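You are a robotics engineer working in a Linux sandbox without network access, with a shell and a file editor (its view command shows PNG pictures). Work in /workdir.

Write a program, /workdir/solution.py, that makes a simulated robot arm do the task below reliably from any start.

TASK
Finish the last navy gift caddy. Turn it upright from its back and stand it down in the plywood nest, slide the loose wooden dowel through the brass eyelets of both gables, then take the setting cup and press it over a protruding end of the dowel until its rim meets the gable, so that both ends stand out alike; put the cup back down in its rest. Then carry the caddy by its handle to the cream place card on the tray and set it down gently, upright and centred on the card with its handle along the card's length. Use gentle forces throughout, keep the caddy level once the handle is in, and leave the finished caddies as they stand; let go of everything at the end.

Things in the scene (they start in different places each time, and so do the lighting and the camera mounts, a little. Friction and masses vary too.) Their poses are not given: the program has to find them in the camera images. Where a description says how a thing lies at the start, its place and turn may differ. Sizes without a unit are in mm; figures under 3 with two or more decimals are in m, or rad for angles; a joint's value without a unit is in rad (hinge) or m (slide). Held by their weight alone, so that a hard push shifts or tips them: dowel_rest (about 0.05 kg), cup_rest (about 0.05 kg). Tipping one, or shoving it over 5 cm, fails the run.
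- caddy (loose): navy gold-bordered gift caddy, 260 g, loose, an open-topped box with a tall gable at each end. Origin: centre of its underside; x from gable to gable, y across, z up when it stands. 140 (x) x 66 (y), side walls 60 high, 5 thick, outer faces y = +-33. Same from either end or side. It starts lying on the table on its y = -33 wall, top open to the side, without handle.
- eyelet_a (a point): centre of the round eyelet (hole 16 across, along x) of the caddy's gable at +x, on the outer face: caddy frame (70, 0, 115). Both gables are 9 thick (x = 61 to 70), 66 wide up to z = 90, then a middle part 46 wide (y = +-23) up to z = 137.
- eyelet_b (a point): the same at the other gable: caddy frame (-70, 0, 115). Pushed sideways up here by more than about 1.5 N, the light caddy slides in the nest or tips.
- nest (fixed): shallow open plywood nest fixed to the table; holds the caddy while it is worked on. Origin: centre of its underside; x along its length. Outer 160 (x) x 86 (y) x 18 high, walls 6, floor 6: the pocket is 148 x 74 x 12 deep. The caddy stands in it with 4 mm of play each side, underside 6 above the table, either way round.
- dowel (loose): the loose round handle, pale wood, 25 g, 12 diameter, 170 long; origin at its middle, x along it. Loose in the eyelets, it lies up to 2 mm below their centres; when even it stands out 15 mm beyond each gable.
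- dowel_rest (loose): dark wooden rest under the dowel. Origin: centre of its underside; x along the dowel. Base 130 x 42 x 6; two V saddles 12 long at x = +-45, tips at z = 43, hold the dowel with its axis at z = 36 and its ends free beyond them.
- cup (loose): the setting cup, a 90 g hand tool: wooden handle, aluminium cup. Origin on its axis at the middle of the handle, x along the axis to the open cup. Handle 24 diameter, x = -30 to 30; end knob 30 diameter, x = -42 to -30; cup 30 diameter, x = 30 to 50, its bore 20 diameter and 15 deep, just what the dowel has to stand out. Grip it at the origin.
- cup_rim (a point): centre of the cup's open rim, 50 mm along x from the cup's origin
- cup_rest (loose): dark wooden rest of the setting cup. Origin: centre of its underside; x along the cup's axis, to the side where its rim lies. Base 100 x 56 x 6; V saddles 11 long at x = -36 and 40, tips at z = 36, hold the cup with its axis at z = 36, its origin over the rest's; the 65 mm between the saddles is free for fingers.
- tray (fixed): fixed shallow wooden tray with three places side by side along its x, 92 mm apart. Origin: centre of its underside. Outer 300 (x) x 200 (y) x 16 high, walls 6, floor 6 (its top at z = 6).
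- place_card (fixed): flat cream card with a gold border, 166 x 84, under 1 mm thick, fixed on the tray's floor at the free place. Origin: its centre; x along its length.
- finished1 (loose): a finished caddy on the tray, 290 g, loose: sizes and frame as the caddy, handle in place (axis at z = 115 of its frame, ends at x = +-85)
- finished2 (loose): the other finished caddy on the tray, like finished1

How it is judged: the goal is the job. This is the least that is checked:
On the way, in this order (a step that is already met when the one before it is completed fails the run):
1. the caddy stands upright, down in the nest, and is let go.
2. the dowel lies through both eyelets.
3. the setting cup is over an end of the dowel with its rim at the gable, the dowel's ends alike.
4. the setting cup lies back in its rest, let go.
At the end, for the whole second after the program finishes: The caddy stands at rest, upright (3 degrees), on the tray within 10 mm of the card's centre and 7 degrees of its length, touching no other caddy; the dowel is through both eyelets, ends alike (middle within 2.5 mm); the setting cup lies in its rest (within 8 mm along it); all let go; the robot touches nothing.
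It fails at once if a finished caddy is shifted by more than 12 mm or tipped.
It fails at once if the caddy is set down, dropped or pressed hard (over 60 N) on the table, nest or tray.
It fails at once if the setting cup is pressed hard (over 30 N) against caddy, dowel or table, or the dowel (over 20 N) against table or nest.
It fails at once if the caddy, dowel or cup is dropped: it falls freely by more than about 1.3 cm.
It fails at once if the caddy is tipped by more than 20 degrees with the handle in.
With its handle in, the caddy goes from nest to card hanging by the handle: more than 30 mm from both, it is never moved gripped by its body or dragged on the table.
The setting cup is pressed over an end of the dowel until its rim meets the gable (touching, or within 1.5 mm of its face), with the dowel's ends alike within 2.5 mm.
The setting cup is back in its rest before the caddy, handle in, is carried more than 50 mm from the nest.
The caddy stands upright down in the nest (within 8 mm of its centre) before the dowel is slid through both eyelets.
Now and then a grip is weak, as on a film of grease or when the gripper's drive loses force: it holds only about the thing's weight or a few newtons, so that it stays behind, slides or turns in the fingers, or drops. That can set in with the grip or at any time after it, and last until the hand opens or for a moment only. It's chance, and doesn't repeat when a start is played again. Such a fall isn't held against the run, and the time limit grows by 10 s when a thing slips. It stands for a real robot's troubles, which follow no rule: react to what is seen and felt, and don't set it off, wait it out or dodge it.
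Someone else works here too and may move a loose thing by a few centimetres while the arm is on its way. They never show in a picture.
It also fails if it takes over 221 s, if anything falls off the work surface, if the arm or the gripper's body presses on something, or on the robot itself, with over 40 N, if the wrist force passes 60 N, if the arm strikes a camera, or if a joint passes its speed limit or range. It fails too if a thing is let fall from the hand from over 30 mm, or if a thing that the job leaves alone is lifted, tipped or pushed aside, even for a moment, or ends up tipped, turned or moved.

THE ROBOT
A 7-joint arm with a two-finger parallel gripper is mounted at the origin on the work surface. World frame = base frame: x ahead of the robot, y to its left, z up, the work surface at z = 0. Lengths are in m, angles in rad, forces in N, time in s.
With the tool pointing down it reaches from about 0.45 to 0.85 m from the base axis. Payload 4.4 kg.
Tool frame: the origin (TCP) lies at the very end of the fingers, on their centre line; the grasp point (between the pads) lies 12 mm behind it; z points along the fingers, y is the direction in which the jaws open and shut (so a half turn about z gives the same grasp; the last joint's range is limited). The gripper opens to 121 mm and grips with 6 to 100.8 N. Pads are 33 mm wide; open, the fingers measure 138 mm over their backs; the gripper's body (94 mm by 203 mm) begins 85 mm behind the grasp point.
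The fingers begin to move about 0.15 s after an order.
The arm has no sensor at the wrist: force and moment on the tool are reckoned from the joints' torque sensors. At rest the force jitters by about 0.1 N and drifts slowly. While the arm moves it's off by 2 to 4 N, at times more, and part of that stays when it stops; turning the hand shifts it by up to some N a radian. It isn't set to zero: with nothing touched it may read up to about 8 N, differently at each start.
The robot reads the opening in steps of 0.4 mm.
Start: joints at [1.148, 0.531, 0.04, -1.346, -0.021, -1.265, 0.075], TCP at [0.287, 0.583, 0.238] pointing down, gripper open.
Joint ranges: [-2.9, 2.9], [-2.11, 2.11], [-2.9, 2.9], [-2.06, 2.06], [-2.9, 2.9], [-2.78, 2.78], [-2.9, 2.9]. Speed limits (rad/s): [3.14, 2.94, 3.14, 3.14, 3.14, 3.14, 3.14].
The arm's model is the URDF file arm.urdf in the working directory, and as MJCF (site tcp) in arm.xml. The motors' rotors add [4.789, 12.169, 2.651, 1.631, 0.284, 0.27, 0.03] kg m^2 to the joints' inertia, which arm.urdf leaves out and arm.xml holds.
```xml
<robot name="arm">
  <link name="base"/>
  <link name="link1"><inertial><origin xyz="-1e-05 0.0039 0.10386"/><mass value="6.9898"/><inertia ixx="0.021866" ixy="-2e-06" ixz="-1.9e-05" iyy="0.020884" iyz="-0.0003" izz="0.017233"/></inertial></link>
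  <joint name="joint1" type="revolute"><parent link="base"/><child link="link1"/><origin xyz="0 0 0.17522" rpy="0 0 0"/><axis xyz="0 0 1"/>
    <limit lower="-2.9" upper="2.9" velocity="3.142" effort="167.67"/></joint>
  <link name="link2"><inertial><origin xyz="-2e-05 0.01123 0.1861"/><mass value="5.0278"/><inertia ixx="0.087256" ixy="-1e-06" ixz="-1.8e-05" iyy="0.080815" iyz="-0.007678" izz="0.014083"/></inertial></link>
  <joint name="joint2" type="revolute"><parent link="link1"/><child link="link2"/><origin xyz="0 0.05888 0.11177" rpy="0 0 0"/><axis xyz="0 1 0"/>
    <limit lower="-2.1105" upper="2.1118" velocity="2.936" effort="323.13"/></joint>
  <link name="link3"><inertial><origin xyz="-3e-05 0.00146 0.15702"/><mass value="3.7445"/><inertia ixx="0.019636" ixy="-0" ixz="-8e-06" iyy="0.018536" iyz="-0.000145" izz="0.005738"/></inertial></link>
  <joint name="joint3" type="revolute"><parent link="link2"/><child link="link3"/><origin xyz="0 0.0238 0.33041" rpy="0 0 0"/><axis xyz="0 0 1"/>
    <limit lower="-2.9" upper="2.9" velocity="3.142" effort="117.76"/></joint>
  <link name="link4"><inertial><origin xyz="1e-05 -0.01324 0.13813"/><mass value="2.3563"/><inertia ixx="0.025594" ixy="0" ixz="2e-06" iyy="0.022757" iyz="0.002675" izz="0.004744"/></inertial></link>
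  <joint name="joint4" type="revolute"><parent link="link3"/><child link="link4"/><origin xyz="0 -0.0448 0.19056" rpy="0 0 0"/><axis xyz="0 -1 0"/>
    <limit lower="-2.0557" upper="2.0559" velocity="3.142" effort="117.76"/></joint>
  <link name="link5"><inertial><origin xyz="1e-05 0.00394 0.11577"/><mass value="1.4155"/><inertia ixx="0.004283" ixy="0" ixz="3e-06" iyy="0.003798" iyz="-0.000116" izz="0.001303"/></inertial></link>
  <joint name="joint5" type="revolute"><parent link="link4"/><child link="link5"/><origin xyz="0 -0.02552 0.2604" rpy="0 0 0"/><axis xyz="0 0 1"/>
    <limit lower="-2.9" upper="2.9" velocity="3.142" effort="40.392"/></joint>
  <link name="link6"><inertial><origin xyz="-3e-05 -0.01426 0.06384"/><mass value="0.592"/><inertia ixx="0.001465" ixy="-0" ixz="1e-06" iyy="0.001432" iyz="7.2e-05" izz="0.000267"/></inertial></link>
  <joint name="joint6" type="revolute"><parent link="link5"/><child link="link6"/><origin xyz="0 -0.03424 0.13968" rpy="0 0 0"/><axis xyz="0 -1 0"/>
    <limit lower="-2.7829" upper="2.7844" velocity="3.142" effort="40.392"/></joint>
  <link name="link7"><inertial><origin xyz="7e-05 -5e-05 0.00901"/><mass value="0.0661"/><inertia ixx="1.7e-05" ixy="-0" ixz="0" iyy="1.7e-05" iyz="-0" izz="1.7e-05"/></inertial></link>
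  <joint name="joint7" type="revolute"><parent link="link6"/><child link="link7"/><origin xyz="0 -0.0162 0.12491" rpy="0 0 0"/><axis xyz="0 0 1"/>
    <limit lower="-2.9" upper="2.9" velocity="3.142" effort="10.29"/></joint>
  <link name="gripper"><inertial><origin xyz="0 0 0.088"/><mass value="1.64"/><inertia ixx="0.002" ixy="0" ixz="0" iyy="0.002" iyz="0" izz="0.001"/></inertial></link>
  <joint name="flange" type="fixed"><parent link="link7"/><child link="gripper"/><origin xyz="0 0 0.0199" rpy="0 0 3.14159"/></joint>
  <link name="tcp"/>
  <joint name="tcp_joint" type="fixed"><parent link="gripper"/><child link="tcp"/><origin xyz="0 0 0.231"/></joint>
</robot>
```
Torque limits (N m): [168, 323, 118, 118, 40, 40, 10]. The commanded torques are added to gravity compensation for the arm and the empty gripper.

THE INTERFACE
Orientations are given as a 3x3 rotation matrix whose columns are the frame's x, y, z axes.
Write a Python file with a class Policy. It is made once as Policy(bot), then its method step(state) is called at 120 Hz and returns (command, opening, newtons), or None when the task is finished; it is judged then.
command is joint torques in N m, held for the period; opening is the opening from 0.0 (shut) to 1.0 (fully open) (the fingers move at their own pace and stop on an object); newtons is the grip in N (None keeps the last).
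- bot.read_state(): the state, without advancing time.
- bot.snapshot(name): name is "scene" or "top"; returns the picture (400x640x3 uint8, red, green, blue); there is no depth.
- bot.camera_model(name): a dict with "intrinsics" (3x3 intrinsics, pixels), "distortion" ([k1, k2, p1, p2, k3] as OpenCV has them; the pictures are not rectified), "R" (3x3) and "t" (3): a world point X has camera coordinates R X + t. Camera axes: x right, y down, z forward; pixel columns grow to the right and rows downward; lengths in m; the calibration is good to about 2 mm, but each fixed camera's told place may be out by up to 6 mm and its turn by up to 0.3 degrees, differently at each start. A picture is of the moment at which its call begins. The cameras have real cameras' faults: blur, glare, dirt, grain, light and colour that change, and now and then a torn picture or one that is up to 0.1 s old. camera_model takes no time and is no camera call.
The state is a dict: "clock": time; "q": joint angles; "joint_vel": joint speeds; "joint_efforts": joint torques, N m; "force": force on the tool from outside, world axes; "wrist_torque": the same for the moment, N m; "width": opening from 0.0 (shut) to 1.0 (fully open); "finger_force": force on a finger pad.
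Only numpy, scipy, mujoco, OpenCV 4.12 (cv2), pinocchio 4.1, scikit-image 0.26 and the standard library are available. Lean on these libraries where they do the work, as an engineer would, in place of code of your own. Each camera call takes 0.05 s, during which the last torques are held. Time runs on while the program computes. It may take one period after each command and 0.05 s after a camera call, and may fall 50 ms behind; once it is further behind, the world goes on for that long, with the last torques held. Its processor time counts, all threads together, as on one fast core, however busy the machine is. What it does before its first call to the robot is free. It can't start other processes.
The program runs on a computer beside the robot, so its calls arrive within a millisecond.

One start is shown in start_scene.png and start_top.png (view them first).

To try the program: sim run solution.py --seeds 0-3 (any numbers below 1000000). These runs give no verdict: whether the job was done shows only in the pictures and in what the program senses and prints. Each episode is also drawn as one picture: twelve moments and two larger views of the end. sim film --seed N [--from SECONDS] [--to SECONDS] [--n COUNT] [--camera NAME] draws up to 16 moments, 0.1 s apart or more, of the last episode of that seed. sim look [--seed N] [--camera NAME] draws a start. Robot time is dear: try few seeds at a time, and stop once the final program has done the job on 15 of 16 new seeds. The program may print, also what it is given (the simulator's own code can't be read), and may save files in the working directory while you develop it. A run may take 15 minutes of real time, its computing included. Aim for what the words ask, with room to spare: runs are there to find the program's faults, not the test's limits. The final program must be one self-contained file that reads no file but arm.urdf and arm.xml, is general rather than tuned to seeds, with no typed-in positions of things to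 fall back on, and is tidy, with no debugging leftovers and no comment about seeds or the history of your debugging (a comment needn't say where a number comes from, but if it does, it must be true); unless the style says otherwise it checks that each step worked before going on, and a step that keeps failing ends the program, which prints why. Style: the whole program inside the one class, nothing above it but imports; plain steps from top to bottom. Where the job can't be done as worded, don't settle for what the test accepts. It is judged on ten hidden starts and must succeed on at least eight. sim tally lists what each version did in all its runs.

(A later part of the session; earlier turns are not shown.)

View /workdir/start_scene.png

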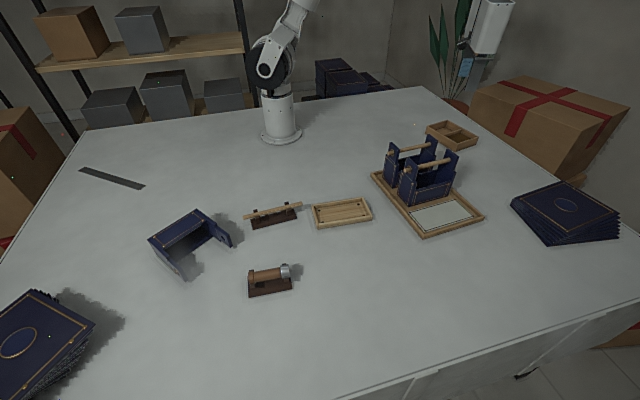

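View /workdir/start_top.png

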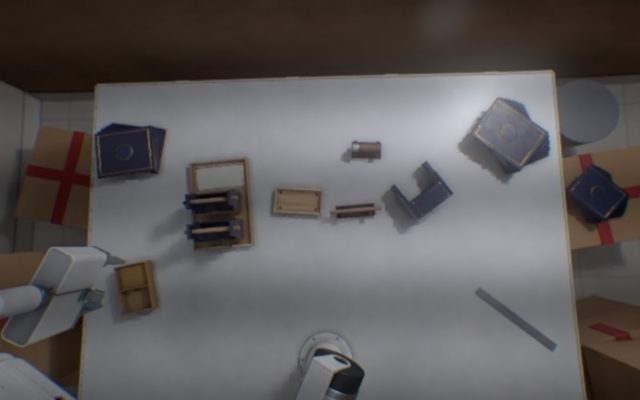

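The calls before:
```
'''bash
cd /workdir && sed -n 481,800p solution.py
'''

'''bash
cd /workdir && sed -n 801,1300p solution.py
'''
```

```text
        return route

    def carry(self, name, pose, speed=0.3, way_back=None):
        """Moves a held thing straight to a pose, noting the way to a safe place in case it slips."""
        self.way_back = way_back or [self.hand()] + self.way_back
        yield from self.move(pose @ np.linalg.inv(self.held[name]), speed)

    def set_down(self, name, pose):
        """Lowers a held thing until it is felt to rest, about at the pose, and lets go."""
        goal = pose @ np.linalg.inv(self.held[name])
        slack = 0.004 * (len(self.held) > 1)  # the handle's play in the eyelets
        if not (yield from self.feel(self.raised(goal, 0.003), 0.04, 7)):
            if self.hand()[2, 3] - goal[2, 3] > 0.007 and not slack:
                raise self.Setback(f"the {name} catches on something")
        else:
            self.way_back = [goal]
            yield from self.feel(self.raised(goal, -0.002 - slack), 0.01, 4.5)
        self.held = {part: np.linalg.inv(self.hand()) @ goal @ grip for part, grip in self.held.items()}
        yield from self.release(name)

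    def release(self, name):
        """Lets go, and lifts the hand clear."""
        self.poses.update({part: self.hand() @ grip for part, grip in self.held.items()})
        self.held = {}
        yield from self.work_fingers(self.OPEN_GAP[name], 10)
        yield from self.move(self.raised(self.hand(), self.HOVER))

    def step_back(self, pose):
        """Takes the hand to where it hides a place from neither camera, and looks."""
        bearing = np.arctan2(pose[1, 3], pose[0, 3])
        q = self.posture(self.frame(yaw=bearing + (0.7 if bearing < -0.35 else -0.5)) @ self.frame(x=0.55, z=0.2, roll=np.pi))
        q[6] = self.target[6]
        yield from self.travel(q)
        yield from self.look()

    def put_back(self):
        """Takes what slips in the hand to a safe place, lowers it until it rests and lets go."""
        name = next(iter(self.held))
        self.gripped_gap = None
        *stops, last = self.way_back
        level = name == "dowel"
        with contextlib.suppress(self.Setback):  # it may fall out on the way
            while stops and (yield from self.feel(stops.pop(0), 0.1, 6)):
                if level and stops and not (yield from self.sits_well(name)):
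                    level, self.newtons = False, 6
                    *stops, last = self.way_to_table() or [*stops, last]
            if not stops:
                yield from self.feel(self.raised(last, np.clip(self.hand()[2, 3] - last[2, 3], 0, 0.014)), 0.05, 6)
        with contextlib.suppress(self.Setback):
            for newtons in (self.newtons, 6):  # loosely held, it settles flat
                self.newtons = newtons
                yield from self.feel(self.raised(self.hand(), min(0, last[2, 3] - self.hand()[2, 3])), 0.02, 4.5)
        yield from self.release(name)

    def way_to_table(self):
        """Tool poses that draw a drooping dowel backwards and down on to a free part of the table."""
        hand = self.hand()
        dowel = self.rolled(hand @ self.held["dowel"], 0)
        back = (hand[:3, 3] - dowel[:3, 3]) @ dowel[:3, 0] * dowel[:3, 0]
        back /= np.linalg.norm(back)
        upright = self.frame(*hand[:3, 3], roll=np.pi, yaw=np.arctan2(hand[1, 0], hand[0, 0]))
        for distance, aside in itertools.product((0.12, 0.18, 0.24), (0, 0.04, -0.04, 0.08, -0.08, 0.12, -0.12)):
            first = self.nudged(upright, np.r_[aside * np.cross([0, 0, 1], back) + (distance - 0.12) * back, 0, 0, 0])
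            last = self.nudged(first, np.r_[0.12 * back[:2], 0.002 - hand[2, 3], 0, 0, 0])
            path = self.trace(self.target, self.raised(last, 0.012), 0.04)
            if path is not None and self.clearance(path[-1:], self.OPEN_GAP["dowel"]) > 0.011:
                return [first, self.raised(last, 0.014), last]
        return []

    def recover(self, name):
        """Empties the hand, takes it out of the picture and finds out where a thing has got to."""
        if self.held:
            yield from self.put_back()
        else:
            self.opening = max(self.opening, self.OPEN_GAP[name] / self.STROKE)
            yield from self.feel(self.raised(self.hand(), np.clip(0.18 - self.hand()[2, 3], 0, self.HOVER)), 0.15, 10)
        yield from self.travel(np.r_[self.home[:6], self.target[6]])
        yield from self.look()
        if name == "dowel" and self.threaded:
            self.threaded = False
            try:
                yield from self.measure_handle()
                self.threaded = True
                return
            except self.Setback:
                pass
        yield from self.locate_fallen(name)
        if name != "caddy":
            if not (yield from self.verify([f"{name}_rest"], self.SLIDING, 4)):
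                yield from self.find([{f"{name}_rest": np.eye(4)}], self.poses[f"{name}_rest"], 0.06)
            yield from self.verify(self.load("caddy"), self.SLIDING, 6)
        elif not self.threaded:
            yield from self.locate("dowel")
            yield from self.locate("cup")
        if self.threaded:
            yield from self.measure_handle()

    # ------------------------------------------------------------------ planning moves

    def hand(self, q=None):
        """The tool's pose at q, or where it is being held now."""
        self.arm_data.qpos[:] = self.target if q is None else q
        mujoco.mj_kinematics(self.arm, self.arm_data)
        pose = np.eye(4)
        pose[:3, :3], pose[:3, 3] = self.arm_data.site_xmat[0].reshape(3, 3), self.arm_data.site_xpos[0]
        return pose

    def solve(self, pose, q, rounds=6):
        """Joint angles near q that put the tool at the pose, or None."""
        jacobian = np.zeros((6, 7))
        for _ in range(rounds):
            error = self.twist(self.hand(q), pose)
            if abs(error).max() < 2e-6:
                return q
            mujoco.mj_comPos(self.arm, self.arm_data)
            mujoco.mj_jacSite(self.arm, self.arm_data, jacobian[:3], jacobian[3:], 0)
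            weighted = jacobian * self.MOBILITY
            change = weighted.T @ np.linalg.solve(weighted @ jacobian.T + 1e-6 * np.eye(6), error)
            q = q + change / max(1, abs(change).max() / 0.3)
        return None

    def posture(self, pose, swivel=0.0):
        """Joint angles for a tool pose with the elbow up and swivelled to a side, or None."""
        wrist = pose[:3, 3] - 0.376 * pose[:3, 2]
        q = np.array([np.arctan2(wrist[1], wrist[0]) - 0.7 * swivel, 0.5, swivel, -1.35, 0, -1.3, 0])
        turn = self.hand(q)[:3, :3].T @ pose[:3, :3]
        q[6] = np.arctan2(turn[1, 0] - turn[0, 1], turn[0, 0] + turn[1, 1])
        q = self.solve(pose, q, 30)
        if q is None:
            return None
        q[6] = (q[6] + np.pi) % (2 * np.pi) - np.pi
        return q if self.slack(q) > 0 else None

    def slack(self, path):
        """The least angle left to a joint's limit, or to a stretched elbow or wrist."""
        path = np.atleast_2d(path)
        return min((self.JOINT_LIMITS - abs(path)).min(), (-path[:, [3, 5]] - 0.25).min())

    def trace(self, q, goal, pitch=0.015):
        """Joint angles along the straight line from q to a tool pose, or None if the arm cannot follow it."""
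        start = self.hand(q)
        twist = self.twist(start, goal)
        count = 3 + int(max(np.linalg.norm(twist[:3]), 0.2 * np.linalg.norm(twist[3:])) / pitch)
        path = [q]
        for share in np.arange(1, count + 1) / count:
            path.append(self.solve(self.nudged(start, share * twist), path[-1]))
            if path[-1] is None or self.slack(path[-1]) < 0 or abs(path[-1] - path[-2]).max() > 20 * pitch:
                return None
        return np.array(path)

    def clearance(self, path, gap, touching=(), carried=True):
        """The least distance (up to 15 mm) of robot and held things from the rest; the fingers may be touching some."""
        robot = ~np.isin(self.owner, [*self.SHAPES, "world"])
        fingers, held = np.isin(self.owner, self.FINGERS), np.isin(self.owner, list(self.held))
        excused = np.isin(self.owner, touching)
        self.scene.geom_contype[:] = (robot | fingers | (held & carried))[:-1]
        self.scene.geom_conaffinity[:] = ~(robot | fingers | held)[:-1]
        least = 0.015
        for q in path:
            self.arrange(q, gap)
            mujoco.mj_collision(self.scene, self.scene_data)
            pairs, distances = self.scene_data.contact.geom, self.scene_data.contact.dist
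            least = distances[~(fingers[pairs].any(1) & excused[pairs].any(1))].min(initial=least)
        return least

    def choose(self, name, options, gap):
        """Rehearses each (grasp, route, penalty) for a thing; returns the best and the joint angles above its grasp.

        The grasp is the tool's pose in the thing's frame. The route is the thing's poses: its first leg
        lifts it off its support and its last leg puts it in place.
        """
        best = None
        load = self.load(name)
        options = [(cost + abs(swivel), swivel, grasp, route) for grasp, route, cost in options for swivel in (0, -0.7, 0.7)]
        for cost, swivel, grasp, route in sorted(options, key=lambda option: option[0]):
            if best and cost + 0.5 > best[0]:
                break
            pose = self.poses[name] @ grasp
            above = self.posture(self.raised(pose, self.HOVER), swivel)
            if above is None:
                continue
            legs = [[above]]
            for goal in [pose] + [stop @ grasp for stop in route]:
                legs.append(self.trace(legs[-1][-1], goal, 0.04))
                if legs[-1] is None:
                    break
            yield
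            if legs[-1] is None:
                continue
            path = np.vstack(legs)
            cost += 0.3 * (abs(above - self.target).max() + abs(np.diff(path, axis=0)).max(1).sum())
            cost += 8 * max(0, 0.25 - self.slack(path))
            if best and cost > best[0]:
                continue
            room = [self.clearance(legs[1], gap, load)]
            self.held = {part: np.linalg.inv(pose) @ self.poses[part] for part in load}
            room += [self.clearance(leg, 0.015, [], carried=leg is not legs[2] and leg is not legs[-1])
                     for leg in legs[2:]]
            self.held = {}
            yield
            cost += 300 * sum(max(0, 0.01 - distance) for distance in room)
            if min(room) > 0.0005 and (best is None or cost < best[0]):
                best = cost, grasp, route, above
        if best is None:
            raise self.Setback(f"there is no clear way to move the {name}")
        return best[1:]

    # ------------------------------------------------------------------ moving

    def torques(self):
        """Computed-torque control with friction feed-forward and an integral term."""
        data = self.arm_data
        data.qpos[:], data.qvel[:] = self.state["q"], 0
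        mujoco.mj_forward(self.arm, data)
        gravity = data.qfrc_bias.copy()
        data.qvel[:] = self.speed
        mujoco.mj_forward(self.arm, data)
        spring = self.STIFFNESS * (self.target - self.state["q"])
        wanted = self.acceleration + spring + self.DAMPING * (self.speed - self.state["joint_vel"])
        if self.photographing:  # camera calls hold the torques for long, which only soft gains can bear
            wanted, spring = 0.1 * wanted, 0 * spring
        torques, growth = np.zeros(7), np.zeros(7)
        mujoco.mj_mulM(self.arm, data, torques, wanted)
        mujoco.mj_mulM(self.arm, data, growth, 6 * spring * self.PERIOD)
        self.integral = (self.integral + growth).clip(-6 * self.FRICTION, 6 * self.FRICTION)
        return torques + data.qfrc_bias - gravity + self.integral + self.FRICTION * np.tanh(self.speed / 0.004)

    def wait(self, seconds):
        end = self.state["clock"] + seconds
        while self.state["clock"] < end:
            yield

    def gap(self):
        return self.state["width"] * self.STROKE

    def slipping(self):
        """Whether a held thing is gone or, while its grip is watched, the fingers lose their force or their gap."""
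        if self.gripped_gap is None:
            return bool(self.held) and self.gap() < 0.004
        return abs(self.gap() - self.gripped_gap) > 0.0015 or self.state["finger_force"] < 0.5 * self.newtons

    def follow(self, path, speed, newtons):
        """Follows joint angles smoothly, the tool at up to a speed; stops and returns False on meeting a force."""
        distance, angle = np.linalg.norm(self.twist(self.hand(path[0]), self.hand(path[-1])).reshape(2, 3), axis=1)
        sweeps = np.linalg.norm(np.diff(path, axis=0) / self.JOINT_SPEEDS, axis=1)
        times = np.r_[0, np.cumsum(np.hypot(sweeps, distance / speed / len(sweeps)) + 1e-6)]
        duration = max(1.875 * times[-1], np.sqrt(5 * distance), np.sqrt(2 * sweeps.sum()), 0.35)
        spline = CubicSpline(times / times[-1], path)
        resting, limit = self.force.copy(), newtons + 10 * angle  # turning the hand shifts the force reading
        for share in np.linspace(0, 1, round(duration / self.PERIOD) + 1):
            if self.slipping():
                yield from self.brake(4)
                raise self.Setback(f"the {next(iter(self.held))} slipped in the fingers")
            if max(np.linalg.norm(self.force - resting), np.linalg.norm(self.state["force"] - resting) - 4) > limit:
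                yield from self.brake(12)
                return False
            along = share ** 3 * (10 - 15 * share + 6 * share ** 2)
            rate = 30 * (share * (1 - share)) ** 2 / duration
            gain = 60 * share * (1 - share) * (1 - 2 * share) / duration ** 2
            self.target, self.speed = spline(along), spline(along, 1) * rate
            self.acceleration = spline(along, 2) * rate ** 2 + spline(along, 1) * gain
            yield
        return True

    def brake(self, deceleration):
        """Stops the arm without pushing on against what it may have met."""
        start = self.state["joint_vel"].copy()
        duration = abs(start).max() / deceleration
        for elapsed in np.arange(0, duration, self.PERIOD):
            self.target, self.speed = self.state["q"].copy(), start * (1 - elapsed / duration)
            self.acceleration = -start / max(duration, 2 * self.PERIOD)
            yield
        self.target = self.state["q"].copy()

    def feel(self, goal, speed, newtons):
        """Moves the tool straight towards a pose; returns whether it got there without meeting the force."""
        path = self.trace(self.target, goal)
        if path is None:
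            raise self.Setback("a move is out of the arm's reach")
        yield
        return (yield from self.follow(path, speed, newtons))

    def move(self, goal, speed=0.3):
        """Moves the tool straight to a pose."""
        if not (yield from self.feel(goal, speed, 10)):
            raise self.Setback("the hand met something on its way")

    def travel(self, goal):
        """Moves the empty hand to joint angles, directly or over what is in the way."""
        for height in (0, 0.16, 0.22, 0.3):
            stops = [self.solve(self.raised(self.hand(q), max(0, height - self.hand(q)[2, 3])), q, 20)
                     for q in (self.target, goal)]
            if any(q is None or self.slack(q) < 0 for q in stops):
                continue
            if self.clearance(np.linspace(*stops, 30)[1:-1], max(self.gap(), self.opening * self.STROKE)) > 0.012:
                break
            yield
        else:
            raise self.Setback("there is no clear way for the arm")
        for stop in (*stops, goal):
            yield
            if abs(stop - self.target).max() > 1e-3:
                if not (yield from self.follow(np.linspace(self.target, stop, 4), 0.8, 15)):
                    raise self.Setback("the hand met something on its way")

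    def work_fingers(self, gap, newtons):
        """Orders a gap between the fingers and waits until they have stopped."""
        self.opening, self.newtons, self.gripped_gap = gap / self.STROKE, newtons, None
        yield from self.wait(0.25)
        for _ in range(20):
            before = self.gap()
            yield from self.wait(0.1)
            if abs(self.gap() - before) < 0.0002:
                break

    # ------------------------------------------------------------------ seeing

    def read_cameras(self):
        self.intrinsics, self.rectifiers, self.camera_poses = {}, {}, {}
        for camera in self.CAMERAS:
```

```text
            told = self.bot.camera_model(camera)
            matrix = self.intrinsics[camera] = np.array(told["intrinsics"], float)
            self.rectifiers[camera] = cv2.initUndistortRectifyMap(
                matrix, np.array(told["distortion"], float), None, matrix, (640, 400), cv2.CV_32FC1)
            self.camera_poses[camera] = np.linalg.inv(np.r_[np.c_[told["R"], told["t"]], [[0, 0, 0, 1]]])
        # Information matrix of the errors of both cameras' poses (shift, then turn).
        self.camera_information = np.diag(np.tile([0.003] * 3 + [0.003] * 3, 2) ** -2.0)

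    def projection(self, camera):
        return self.intrinsics[camera] @ np.linalg.inv(self.camera_poses[camera])[:3]

    def project(self, camera, points):
        matrix = self.projection(camera)
        image = points @ matrix[:, :3].T + matrix[:, 3]
        return image[:, :2] / image[:, 2:]

    def look(self):
        """Takes a still view with both cameras: brightness and warmth relative to the table, and where the arm is."""
        yield from self.wait(0.15)
        self.view = {"q": self.state["q"].copy(), "gap": self.gap()}
        self.photographing = True
        yield
        for camera in self.CAMERAS:
            shots = []
            for _ in range(3):
                shots.append(self.bot.snapshot(camera))
                if len(shots) == 3:
                    self.view[camera] = self.develop(camera, shots)
                yield
        self.photographing = False

    def develop(self, camera, shots):
        first, second, third = shots
        median = np.maximum(np.minimum(first, second), np.minimum(np.maximum(first, second), third))
        image = cv2.remap(median.astype(np.float32), *self.rectifiers[camera], cv2.INTER_CUBIC)

        self.arrange(self.view["q"], self.view["gap"])
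        pose = self.camera_poses[camera]
        grid, rays = self.sight_lines(camera, 8)
        free = self.cast(pose[:3, 3], rays, (0, 1, 0, 0, 0, 0))[0] < 0

        # The table's colour is a smooth surface, fitted robustly over the part within the arm's reach.
        spots = pose[:3, 3] - rays * pose[2, 3] / rays[:, 2:]
        table = free & (rays[:, 2] < 0) & self.within_reach(spots[:, 0], spots[:, 1])
        basis = np.polynomial.polynomial.polyvander2d(grid[:, 0] / 200 - 1.6, grid[:, 1] / 200 - 1, [3, 2])
        colours = np.log(cv2.resize(image, (80, 50), interpolation=cv2.INTER_AREA).reshape(-1, 3)[table].clip(3))
        surface = np.median(colours, 0)
        for _ in range(6):
            off = colours - surface
            weights = 1 / (1 + (off.mean(1) / 0.12) ** 2 + ((off[:, 0] - off[:, 2]) / 0.06) ** 2)[:, None]
            terms = np.linalg.lstsq(basis[table] * weights, colours * weights, rcond=1e-3)[0]
            surface = basis[table] @ terms
        light = np.exp((basis @ terms).clip(surface.min(0), surface.max(0))).reshape(50, 80, 3)
        image /= cv2.resize(light.astype(np.float32), (640, 400))
        return {"image": cv2.transform(image, np.array([[0.3, 0.5, 0.2], [1, 0, -1]])),
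                "free": cv2.resize(free.reshape(50, 80).astype(np.float32), (640, 400))}

    @staticmethod
    def within_reach(x, y):
        return (x > 0.28) & (np.hypot(x, y) < 0.92) & (abs(y) < 0.58)

    def evidence(self, camera):
        """Per pixel, from -1 to 1: is there something dark (navy, dark wood), or warm (light wood), not in the model?"""
        brightness, warmth = cv2.split(self.view[camera]["image"])
        known = self.colour[self.cast(self.camera_poses[camera][:3, 3], self.sight_lines(camera, 4)[1])[0]]
        maps = []
        for score, explained in [((0.56 - brightness - warmth.clip(-1, 0) - 0.5 * warmth.clip(0)) / 0.2, known[:, 0] < 0.4),
                                 ((warmth - 0.13) / 0.1, known[:, 1] > 0.2)]:
            explained = cv2.resize(explained.reshape(100, 160).astype(np.float32), (640, 400))
            maps.append((score.clip(-1, 1) - 1.5 * explained).clip(-1) * self.view[camera]["free"])
        return maps

    def sight_lines(self, camera, pitch):
        """A grid of pixels and the directions in which they look."""
        first = (pitch - 1) / 2
        grid = np.stack(np.meshgrid(np.arange(first, 640, pitch), np.arange(first, 400, pitch), 1.0), -1).reshape(-1, 3)
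        return grid, grid @ np.linalg.inv(self.projection(camera)[:, :3]).T

    def template(self, layout):
        """Points (x, y, z, warm, inside) in and closely around the things of a layout {name: pose}."""
        parts = [(pose, *self.extent(part), part[0]) for name, pose in layout.items() for part in self.SHAPES[name]]
        random = np.random.default_rng(0)
        rows = []
        for warm, materials in enumerate([("navy", "dark"), ("wood", "brown")]):
            group = [part[:3] for part in parts if part[3] in materials]
            if not group:
                continue
            areas = np.array([np.prod(np.sort(half)[1:]) for _, _, half in group])
            inside = np.vstack([self.transform(pose, centre + (half - 0.003).clip(0) * random.uniform(-1, 1, (n, 3)))
                                for (pose, centre, half), n in zip(group, (900 * areas / areas.sum()).astype(int))])
            angles = random.uniform(0, 2 * np.pi, 400)
            outside = random.choice(inside, 400) + 0.02 * np.c_[np.cos(angles), np.sin(angles), 0 * angles]
            outside = outside[cdist(outside[:, :2], inside[:, :2]).min(1) > 0.011]
            for pose, centre, half, material in parts:
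                if material not in materials:
                    local = self.transform(np.linalg.inv(pose), inside) - centre
                    inside = inside[(local[:, 2] > -half[2]) | (abs(local[:, :2]) > half[:2]).any(1)]
            rows += [(*point, warm, True) for point in random.permutation(inside)[:70]]
            rows += [(*point, warm, False) for point in outside[:50]]
        return np.array(rows)

    def search(self, layout, evidence, near, radius):
        """The best places on the table for a layout, as (score, pose), around a pose or anywhere within reach.

        Within a small radius it is taken to point about as that pose does.
        """
        cell, level, rim = 0.005, 0.008, 44
        low, high = ((0.28, -0.58), (0.92, 0.58)) if near is None else (near[:2, 3] - radius, near[:2, 3] + radius)
        xs, ys = np.arange(low[0], high[0], cell), np.arange(low[1], high[1], cell)
        points = self.template(layout)
        keys = [(int(warm), round(z / level)) for _, _, z, warm, _ in points]
        slices = {}
        for warm, layer in set(keys):
            plane = np.array([[0, cell, xs[0] - rim * cell], [cell, 0, ys[0] - rim * cell], [0, 0, layer * level], [0, 0, 1]])
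            first, second = (cv2.warpPerspective(evidence[camera][warm], self.projection(camera) @ plane,
                                                 (len(ys) + 2 * rim, len(xs) + 2 * rim),
                                                 flags=cv2.INTER_LINEAR | cv2.WARP_INVERSE_MAP)
                             for camera in self.CAMERAS)
            # A point inside a thing shows it to both cameras; one outside shows something else to at least one.
            slices[warm, layer] = {True: (first + second) / 2, False: -np.minimum(first, second)}
            yield
        yaws = (np.radians(np.arange(0, 360, 6)) if radius > 0.1 else
                np.radians(np.arange(-36, 37, 6)) + np.arctan2(near[1, 0], near[0, 0]))
        scores = np.zeros((len(yaws), len(xs), len(ys)), np.float32)
        for score, yaw in zip(scores, yaws):
            shifts = np.rint(self.transform(self.frame(yaw=yaw), points[:, :3])[:, :2] / cell).astype(int) + rim
            for key, inside, (i, j) in zip(keys, points[:, 4], shifts.tolist()):
                score += slices[key][inside][i:i + len(xs), j:j + len(ys)]
            if yaw in yaws[::3]:
                yield
        best = np.where(self.within_reach(xs[:, None], ys), scores.max(0) / len(points), -1)
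        places = []
        for _ in range(3):
            i, j = np.unravel_index(best.argmax(), best.shape)
            places.append((best[i, j], self.frame(xs[i], ys[j], yaw=yaws[scores[:, i, j].argmax()])))
            best[np.hypot(xs[:, None] - xs[i], ys - ys[j]) < 0.02] = -1
        return places

    def find(self, layouts, near=None, radius=1.0, tumbled=False, calibrate=False):
        """Finds whichever layout {name: pose} of some things shows best in the view; returns whether one does."""
        names = {name for layout in layouts for name in layout}
        before, cameras = dict(self.poses), (dict(self.camera_poses), self.camera_information)
        self.poses = {name: pose for name, pose in before.items() if name not in names}
        self.arrange(self.view["q"], self.view["gap"])
        evidence = {}
        for camera in self.CAMERAS:
            evidence[camera] = self.evidence(camera)
            yield
        candidates = []
        for layout in layouts:
            for score, place in (yield from self.search(layout, evidence, near, radius)):
                candidates.append((score, {name: place @ pose for name, pose in layout.items()}))
        candidates.sort(key=lambda candidate: -candidate[0])
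        results = []
        for score, poses in candidates[:12]:
            if score > candidates[0][0] - 0.15:
                self.poses = {**before, **poses}
                share = np.nan_to_num((yield from self.fit(list(poses), self.SLIDING, calibrate))[0])
                if tumbled and share < 0.92:
                    flat = dict(self.poses)
                    freed = (yield from self.fit(list(poses), self.TUMBLING))[0] - 0.05
                    share, self.poses = (freed, self.poses) if freed > share else (share, flat)
                results.append((share + score, share, self.poses, self.camera_poses, self.camera_information))
                self.camera_poses, self.camera_information = dict(cameras[0]), cameras[1]
        merit, share, *best = max(results, key=lambda result: result[0])
        if share < (0.6 if tumbled else 0.5) or merit < 0.8:
            self.poses = before
            return False
        self.poses, self.camera_poses, self.camera_information = best
        return True

    def outline(self, name, pose, camera):
        """The visible points of a thing's outline, their outward directions and the colour steps expected there."""
        eye = self.camera_poses[camera][:3, 3]
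        points, directions = self.edges[name]
        for part in self.SHAPES[name]:
            if len(part) == 3:
                centre, half = self.extent(part)
                side = np.cross([1, 0, 0], self.transform(np.linalg.inv(pose), eye))
                line = centre + np.outer(np.arange(0.002 - half[0], half[0], 0.004), [1, 0, 0])
                side *= half[1] / np.linalg.norm(side)
                points = np.vstack([points, line + side, line - side])
                directions = np.vstack([directions, np.tile([1, 0, 0], (2 * len(line), 1))])
        points = self.transform(pose, points)
        outward = np.cross(directions @ pose[:3, :3].T, points - eye)
        outward /= np.linalg.norm(outward, axis=1, keepdims=True)
        probes = points - eye + outward * np.array([-0.004, -0.0004, 0.0004, 0.005])[:, None, None]
        geoms, distances, facing = (found.reshape(4, -1) for found in self.cast(eye, probes.reshape(-1, 3)))
        own = (self.owner[geoms] == name) & (abs(distances - np.linalg.norm(points - eye, axis=1)) < 0.012)
        flip = own[2] & ~own[1]
        outward[flip] *= -1
        geoms[:, flip], distances[:, flip] = geoms[::-1, flip], distances[::-1, flip]
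        deep, inner, outer, far = self.colour[geoms]
        steps = outer - inner
        keep = ((own[1] != own[2]) & (deep == inner).all(1) & (far == outer).all(1)
                & (distances[2] > distances[1] - 0.003) & (np.hypot(*steps.T) > 0.2))
        # A navy face seen at a glancing angle shines like the table, so its edge is trusted less.
        trust = (np.where(flip, facing[2], facing[1]) / 0.4).clip(0.25, 1) ** 2
        trust[(inner != self.COLOURS["navy"]).any(1)] = 1
        return points[keep], outward[keep], steps[keep], trust[keep]

    def edge_offsets(self, camera, points, outward, steps, reach):
        """How many pixels outward of each point its edge is seen, whether it is, and the pixels' rate with the point."""
        pixels = self.project(camera, points)
        rates = np.stack([self.project(camera, points + 1e-4 * axis) - pixels for axis in np.eye(3)], -1) / 1e-4
        sight = points - self.camera_poses[camera][:3, 3]
        along = np.einsum("nij,nj->ni", rates, np.cross(sight, outward))
        along /= np.linalg.norm(along, axis=1, keepdims=True)
        normals = along[:, ::-1] * [1, -1]
        normals *= np.sign(np.einsum("ni,nij,nj->n", normals, rates, outward))[:, None]
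        ticks = np.arange(-7, 7.1, 0.5)
        lines = pixels[:, None] + ticks[:, None] * normals[:, None]
        profiles = sum(cv2.remap(self.view[camera]["image"], (lines + side * along[:, None]).astype(np.float32),
                                 None, cv2.INTER_CUBIC) for side in (-0.8, 0, 0.8)) / 3
        # Shadows change the brightness but hardly the warmth, so the brightness counts for less.
        mix = steps * [0.4, 1]
        profiles = np.einsum("ntc,nc->nt", profiles, mix / (mix * steps).sum(1, keepdims=True))
        slopes = (profiles[:, 3:-1] - profiles[:, 1:-3] + profiles[:, 4:] - profiles[:, :-4]) / 2
        before, middle, after = slopes[:, :-2], slopes[:, 1:-1], slopes[:, 2:]
        peaks = np.where((middle > before) & (middle >= after), middle, 0) * np.exp(-0.5 * (ticks[3:-3] / reach) ** 2)
        pick = np.arange(len(points)), peaks.argmax(1)
        shift = 0.25 * (after - before)[pick] / (2 * middle - before - after)[pick].clip(1e-6)
        seen = (peaks[pick] > 0) & (middle[pick] > 0.1)
        return np.where(seen, ticks[3:-3][pick[1]] + shift, 9), middle[pick].clip(0, 0.5) * 2 * seen, \
            np.einsum("ni,nij->nj", normals, rates)

    def fit(self, names, freedom, calibrate=False):
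        """Moves things as one until their outlines lie on the edges in the view.

        Returns the share of the outline that does (nan if it is all but hidden), and by how many pixels it moved.
        freedom lists twists about the first thing's origin, each as large as the doubt in that direction.
        With calibrate, the cameras' poses are corrected too.
        """
        freedom = np.reshape(freedom, (-1, 6))
        start = self.arrange(self.view["q"], self.view["gap"])
        cameras = dict(self.camera_poses)
        size = len(freedom)
        # The unknowns: the things' motion, the cameras' errors, and how much blur swells the outline in each camera.
        prior = block_diag(np.eye(size), self.camera_information * (1 if calibrate else 1e8), np.eye(2) / 0.3 ** 2)
        estimate = np.zeros(len(prior))
        motion = np.eye(4)
        for reach, renew in [(4, True), (3, False), (2, False), (1.5, True), (1.2, False), (1.2, False)]:
            if renew:
                for name in names:
                    self.put(name, motion @ start[name])
                mujoco.mj_kinematics(self.scene, self.scene_data)
                outlines = {camera: [np.concatenate(rows) for rows in zip(*(self.outline(name, motion @ start[name], camera)
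                                                                       for name in names))] for camera in cameras}
                since = np.linalg.inv(motion)
            information, pull, matches, shifts = prior.copy(), -prior @ estimate, [], []
            for index, camera in enumerate(self.CAMERAS):
                points, outward, steps, trust = outlines[camera]
                if len(points) < 6:
                    continue
                points = self.transform(motion @ since, points)
                offsets, strengths, rates = self.edge_offsets(camera, points, outward, steps, reach)
                offsets -= estimate[index - 2]
                jacobian = np.zeros((len(points), len(prior)))
                jacobian[:, index - 2] = 1
                jacobian[:, :size] = np.c_[rates, np.cross(points - (motion @ start[names[0]])[:3, 3], rates)] @ freedom.T
                jacobian[:, size + 6 * index:][:, :6] = -np.c_[rates, np.cross(points - cameras[camera][:3, 3], rates)]
                # Neighbouring points err alike, so a long outline counts as no more than 30 points.
                weights = trust * strengths / (1 + (offsets / (0.5 * reach)) ** 2) ** 2 * min(1, 30 / trust.sum()) / 0.35 ** 2
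                information += jacobian.T @ (jacobian * weights[:, None])
                pull += jacobian.T @ (weights * offsets)
                matches.append([trust @ (abs(offsets) < 1), trust.sum()])
                shifts += list(abs(jacobian[:, :size] @ estimate[:size])[trust > 0.5])
            estimate += np.linalg.solve(information, pull)
            motion = self.nudged(start[names[0]], estimate[:size] @ freedom) @ np.linalg.inv(start[names[0]])
            for index, camera in enumerate(self.CAMERAS):
                self.camera_poses[camera] = self.nudged(cameras[camera], estimate[size + 6 * index:][:6])
            yield
        # Dirt or glare may spoil one camera's view, so the better of two full views counts most.
        hits, counts = np.reshape(matches or [0, 1], (-1, 2)).T
        share = (hits.sum() / counts.sum() + (hits / counts)[counts > counts.max() / 2].max()) / 2
        share, shift = (share, np.percentile(shifts, 85)) if len(shifts) >= 16 else (np.nan, np.nan)
        if calibrate and share > 0.5:
            self.camera_information = np.linalg.inv(np.linalg.inv(information)[size:-2, size:-2])
        else:
            self.camera_poses = cameras
        for name in names:
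            if name in self.held:
                self.held[name] = np.linalg.inv(self.hand(self.view["q"])) @ motion @ start[name]
            elif name in self.poses:
                self.poses[name] = motion @ start[name]
        return share, shift

    # ------------------------------------------------------------------ poses and the model of the scene

    @staticmethod
    def frame(x=0.0, y=0.0, z=0.0, roll=0.0, pitch=0.0, yaw=0.0):
        pose = np.eye(4)
        pose[:3, :3] = Rotation.from_euler("xyz", [roll, pitch, yaw]).as_matrix()
        pose[:3, 3] = x, y, z
        return pose

    @staticmethod
    def nudged(pose, twist):
        """The pose shifted by twist[:3] and turned about its own origin by twist[3:], in world axes."""
        result = pose.copy()
        result[:3, :3] = cv2.Rodrigues(np.array(twist[3:], float))[0] @ pose[:3, :3]
        result[:3, 3] += twist[:3]
        return result

    @staticmethod
    def twist(start, end):
        """The twist that nudges start to end."""
        twist, quaternion = np.zeros(6), np.zeros(4)
        twist[:3] = end[:3, 3] - start[:3, 3]
        mujoco.mju_mat2Quat(quaternion, (end[:3, :3] @ start[:3, :3].T).ravel())
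        mujoco.mju_quat2Vel(twist[3:], quaternion, 1)
        return twist

    @staticmethod
    def raised(pose, height):
        result = pose.copy()
        result[2, 3] += height
        return result

    @staticmethod
    def along(pose, length, axis=0):
        """The twist that shifts by a length along an axis of a pose."""
        return np.r_[length * pose[:3, axis], 0, 0, 0]

    @staticmethod
    def offset(origin, pose):
        """Where a pose lies in the frame of another."""
        return (np.linalg.inv(origin) @ pose)[:3, 3]

    def apart(self, first, second):
        """How far two poses differ, a turn counting by the way it makes at 0.1 m."""
        return np.linalg.norm(self.twist(first, second) * [1, 1, 1, 0.1, 0.1, 0.1])

    @staticmethod
    def transform(pose, points):
        return np.asarray(points) @ pose[:3, :3].T + pose[:3, 3]

    @staticmethod
    def extent(part):
        """Centre and half sizes of a part of SHAPES, in metres."""
        ranges = np.array(part[1:] if len(part) == 4 else [part[1], (-part[2], part[2]), (-part[2], part[2])]) / 1000
        return ranges.mean(1), (ranges[:, 1] - ranges[:, 0]) / 2

    def build_scene(self):
        """A MuJoCo model of table, robot and things, for lines of sight and clearances."""
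        kinds = mujoco.mjtGeom
        spec = mujoco.MjSpec.from_file("arm.xml")
        spec.worldbody.add_geom(name="table", type=kinds.mjGEOM_PLANE, size=[3, 3, 1])
        for pose in self.camera_poses.values():
            spec.worldbody.add_geom(type=kinds.mjGEOM_SPHERE, pos=pose[:3, 3], size=[0.1, 0, 0], group=2)
        for link, ends, radius in [("link2", [0, 0.02, 0, 0, 0.02, 0.33], 0.075),
                                   ("link3", [0, 0, 0, 0, 0, 0.19], 0.07),
                                   ("link4", [0, 0, 0, 0, 0.1, 0], 0.075),
                                   ("link4", [0, -0.025, 0, 0, -0.025, 0.26], 0.06),
                                   ("link5", [0, 0, 0, 0, 0, 0.14], 0.045),
                                   ("link6", [0, 0, 0, 0, 0.08, 0], 0.055),
                                   ("link6", [0, -0.016, 0, 0, -0.016, 0.14], 0.042)]:
            spec.body(link).add_geom(type=kinds.mjGEOM_CAPSULE, fromto=ends, size=[radius, 0, 0], group=1)
        for centre, half in [([0, 0, 0.076], [0.033, 0.102, 0.059]), ([0, 0, 0.139], [0.024, 0.07, 0.004]),
                             ([-0.05, 0, 0.118], [0.022, 0.02, 0.022])]:
            spec.body("gripper").add_geom(type=kinds.mjGEOM_BOX, pos=centre, size=half, group=1)
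        for name, parts in self.SHAPES.items():
            body = spec.worldbody.add_body(name=name)
            body.add_freejoint(name=name)
            for index, part in enumerate(parts):
                centre, half = self.extent(part)
                shape = (dict(type=kinds.mjGEOM_BOX, size=half) if len(part) == 4 else
                         dict(type=kinds.mjGEOM_CYLINDER, size=[half[1], half[0], 0], quat=[1, 0, 1, 0]))
                body.add_geom(name=f"{part[0]} {name} {index}", pos=centre, **shape)
        for geom in spec.geoms:
            geom.margin = 0.015
        self.scene = spec.compile()
        self.scene_data = mujoco.MjData(self.scene)
        geoms = [self.scene.geom(i) for i in range(self.scene.ngeom)]
        self.owner = np.array([self.scene.body(geom.bodyid[0]).name for geom in geoms] + ["nothing"])
        self.colour = np.array([self.COLOURS[geom.name.split()[0] if geom.name else "vague"] for geom in geoms]
                               + [self.COLOURS["vague"]])
        self.edges = {name: self.edge_points(parts) for name, parts in self.SHAPES.items()}

    def edge_points(self, parts):
        """Points along the parts' sharp edges, and the edges' directions there."""
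        points, directions = [], []
        for part in parts:
            centre, half = self.extent(part)
            if part[0] == "vague":
                continue
            if len(part) == 3:
                for end, angle in itertools.product((-1, 1), np.linspace(0, 2 * np.pi, 16, endpoint=False)):
                    points.append(centre + half * [end, np.cos(angle), np.sin(angle)])
                    directions.append([0, -np.sin(angle), np.cos(angle)])
                continue
            for axis, first, second in itertools.product(range(3), (-1, 1), (-1, 1)):
                for along in np.linspace(-1, 1, round(half[axis] / 0.003) + 2)[1:-1]:
                    points.append(centre + half * np.roll([along, first, second], axis))
                    directions.append(np.eye(3)[axis])
        return np.array(points), np.array(directions)

    def arrange(self, q, gap):
        """Poses the model: arm at q, fingers gap apart, held things in the hand, unknown ones under the table."""
        hand = self.hand(q)
        jaw = np.eye(4)
        jaw[1, 3] = gap / 2
        poses = dict(self.poses, left_finger=hand @ jaw, right_finger=hand @ np.diag([-1, -1, 1, 1]) @ jaw)
        poses.update({name: hand @ grip for name, grip in self.held.items()})
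        self.scene_data.qpos[:7] = q
        for name, pose in poses.items():
            self.put(name, pose)
        for name in self.SHAPES.keys() - poses.keys():
            self.scene_data.joint(name).qpos[:3] = 0, 0, -1
        mujoco.mj_kinematics(self.scene, self.scene_data)
        return poses

    def put(self, name, pose):
        qpos = self.scene_data.joint(name).qpos
        qpos[:3] = pose[:3, 3]
        mujoco.mju_mat2Quat(qpos[3:], pose[:3, :3].ravel())

    def cast(self, eye, rays, groups=(1, 1, 0, 0, 0, 0)):
        """The geom that each ray from the eye meets first (-1 for none), how far away, and how squarely."""
        rays = rays / np.linalg.norm(rays, axis=1, keepdims=True)
        geoms, distances, normals = np.zeros(len(rays), np.int32), np.zeros(len(rays)), np.zeros(rays.size)
        mujoco.mj_multiRay(self.scene, self.scene_data, eye.copy(), rays.ravel(), np.array(groups, np.uint8), True, -1,
                           geoms, distances, normals, len(rays), 5.0)
        return geoms, distances, abs((rays * normals.reshape(-1, 3)).sum(1))
```

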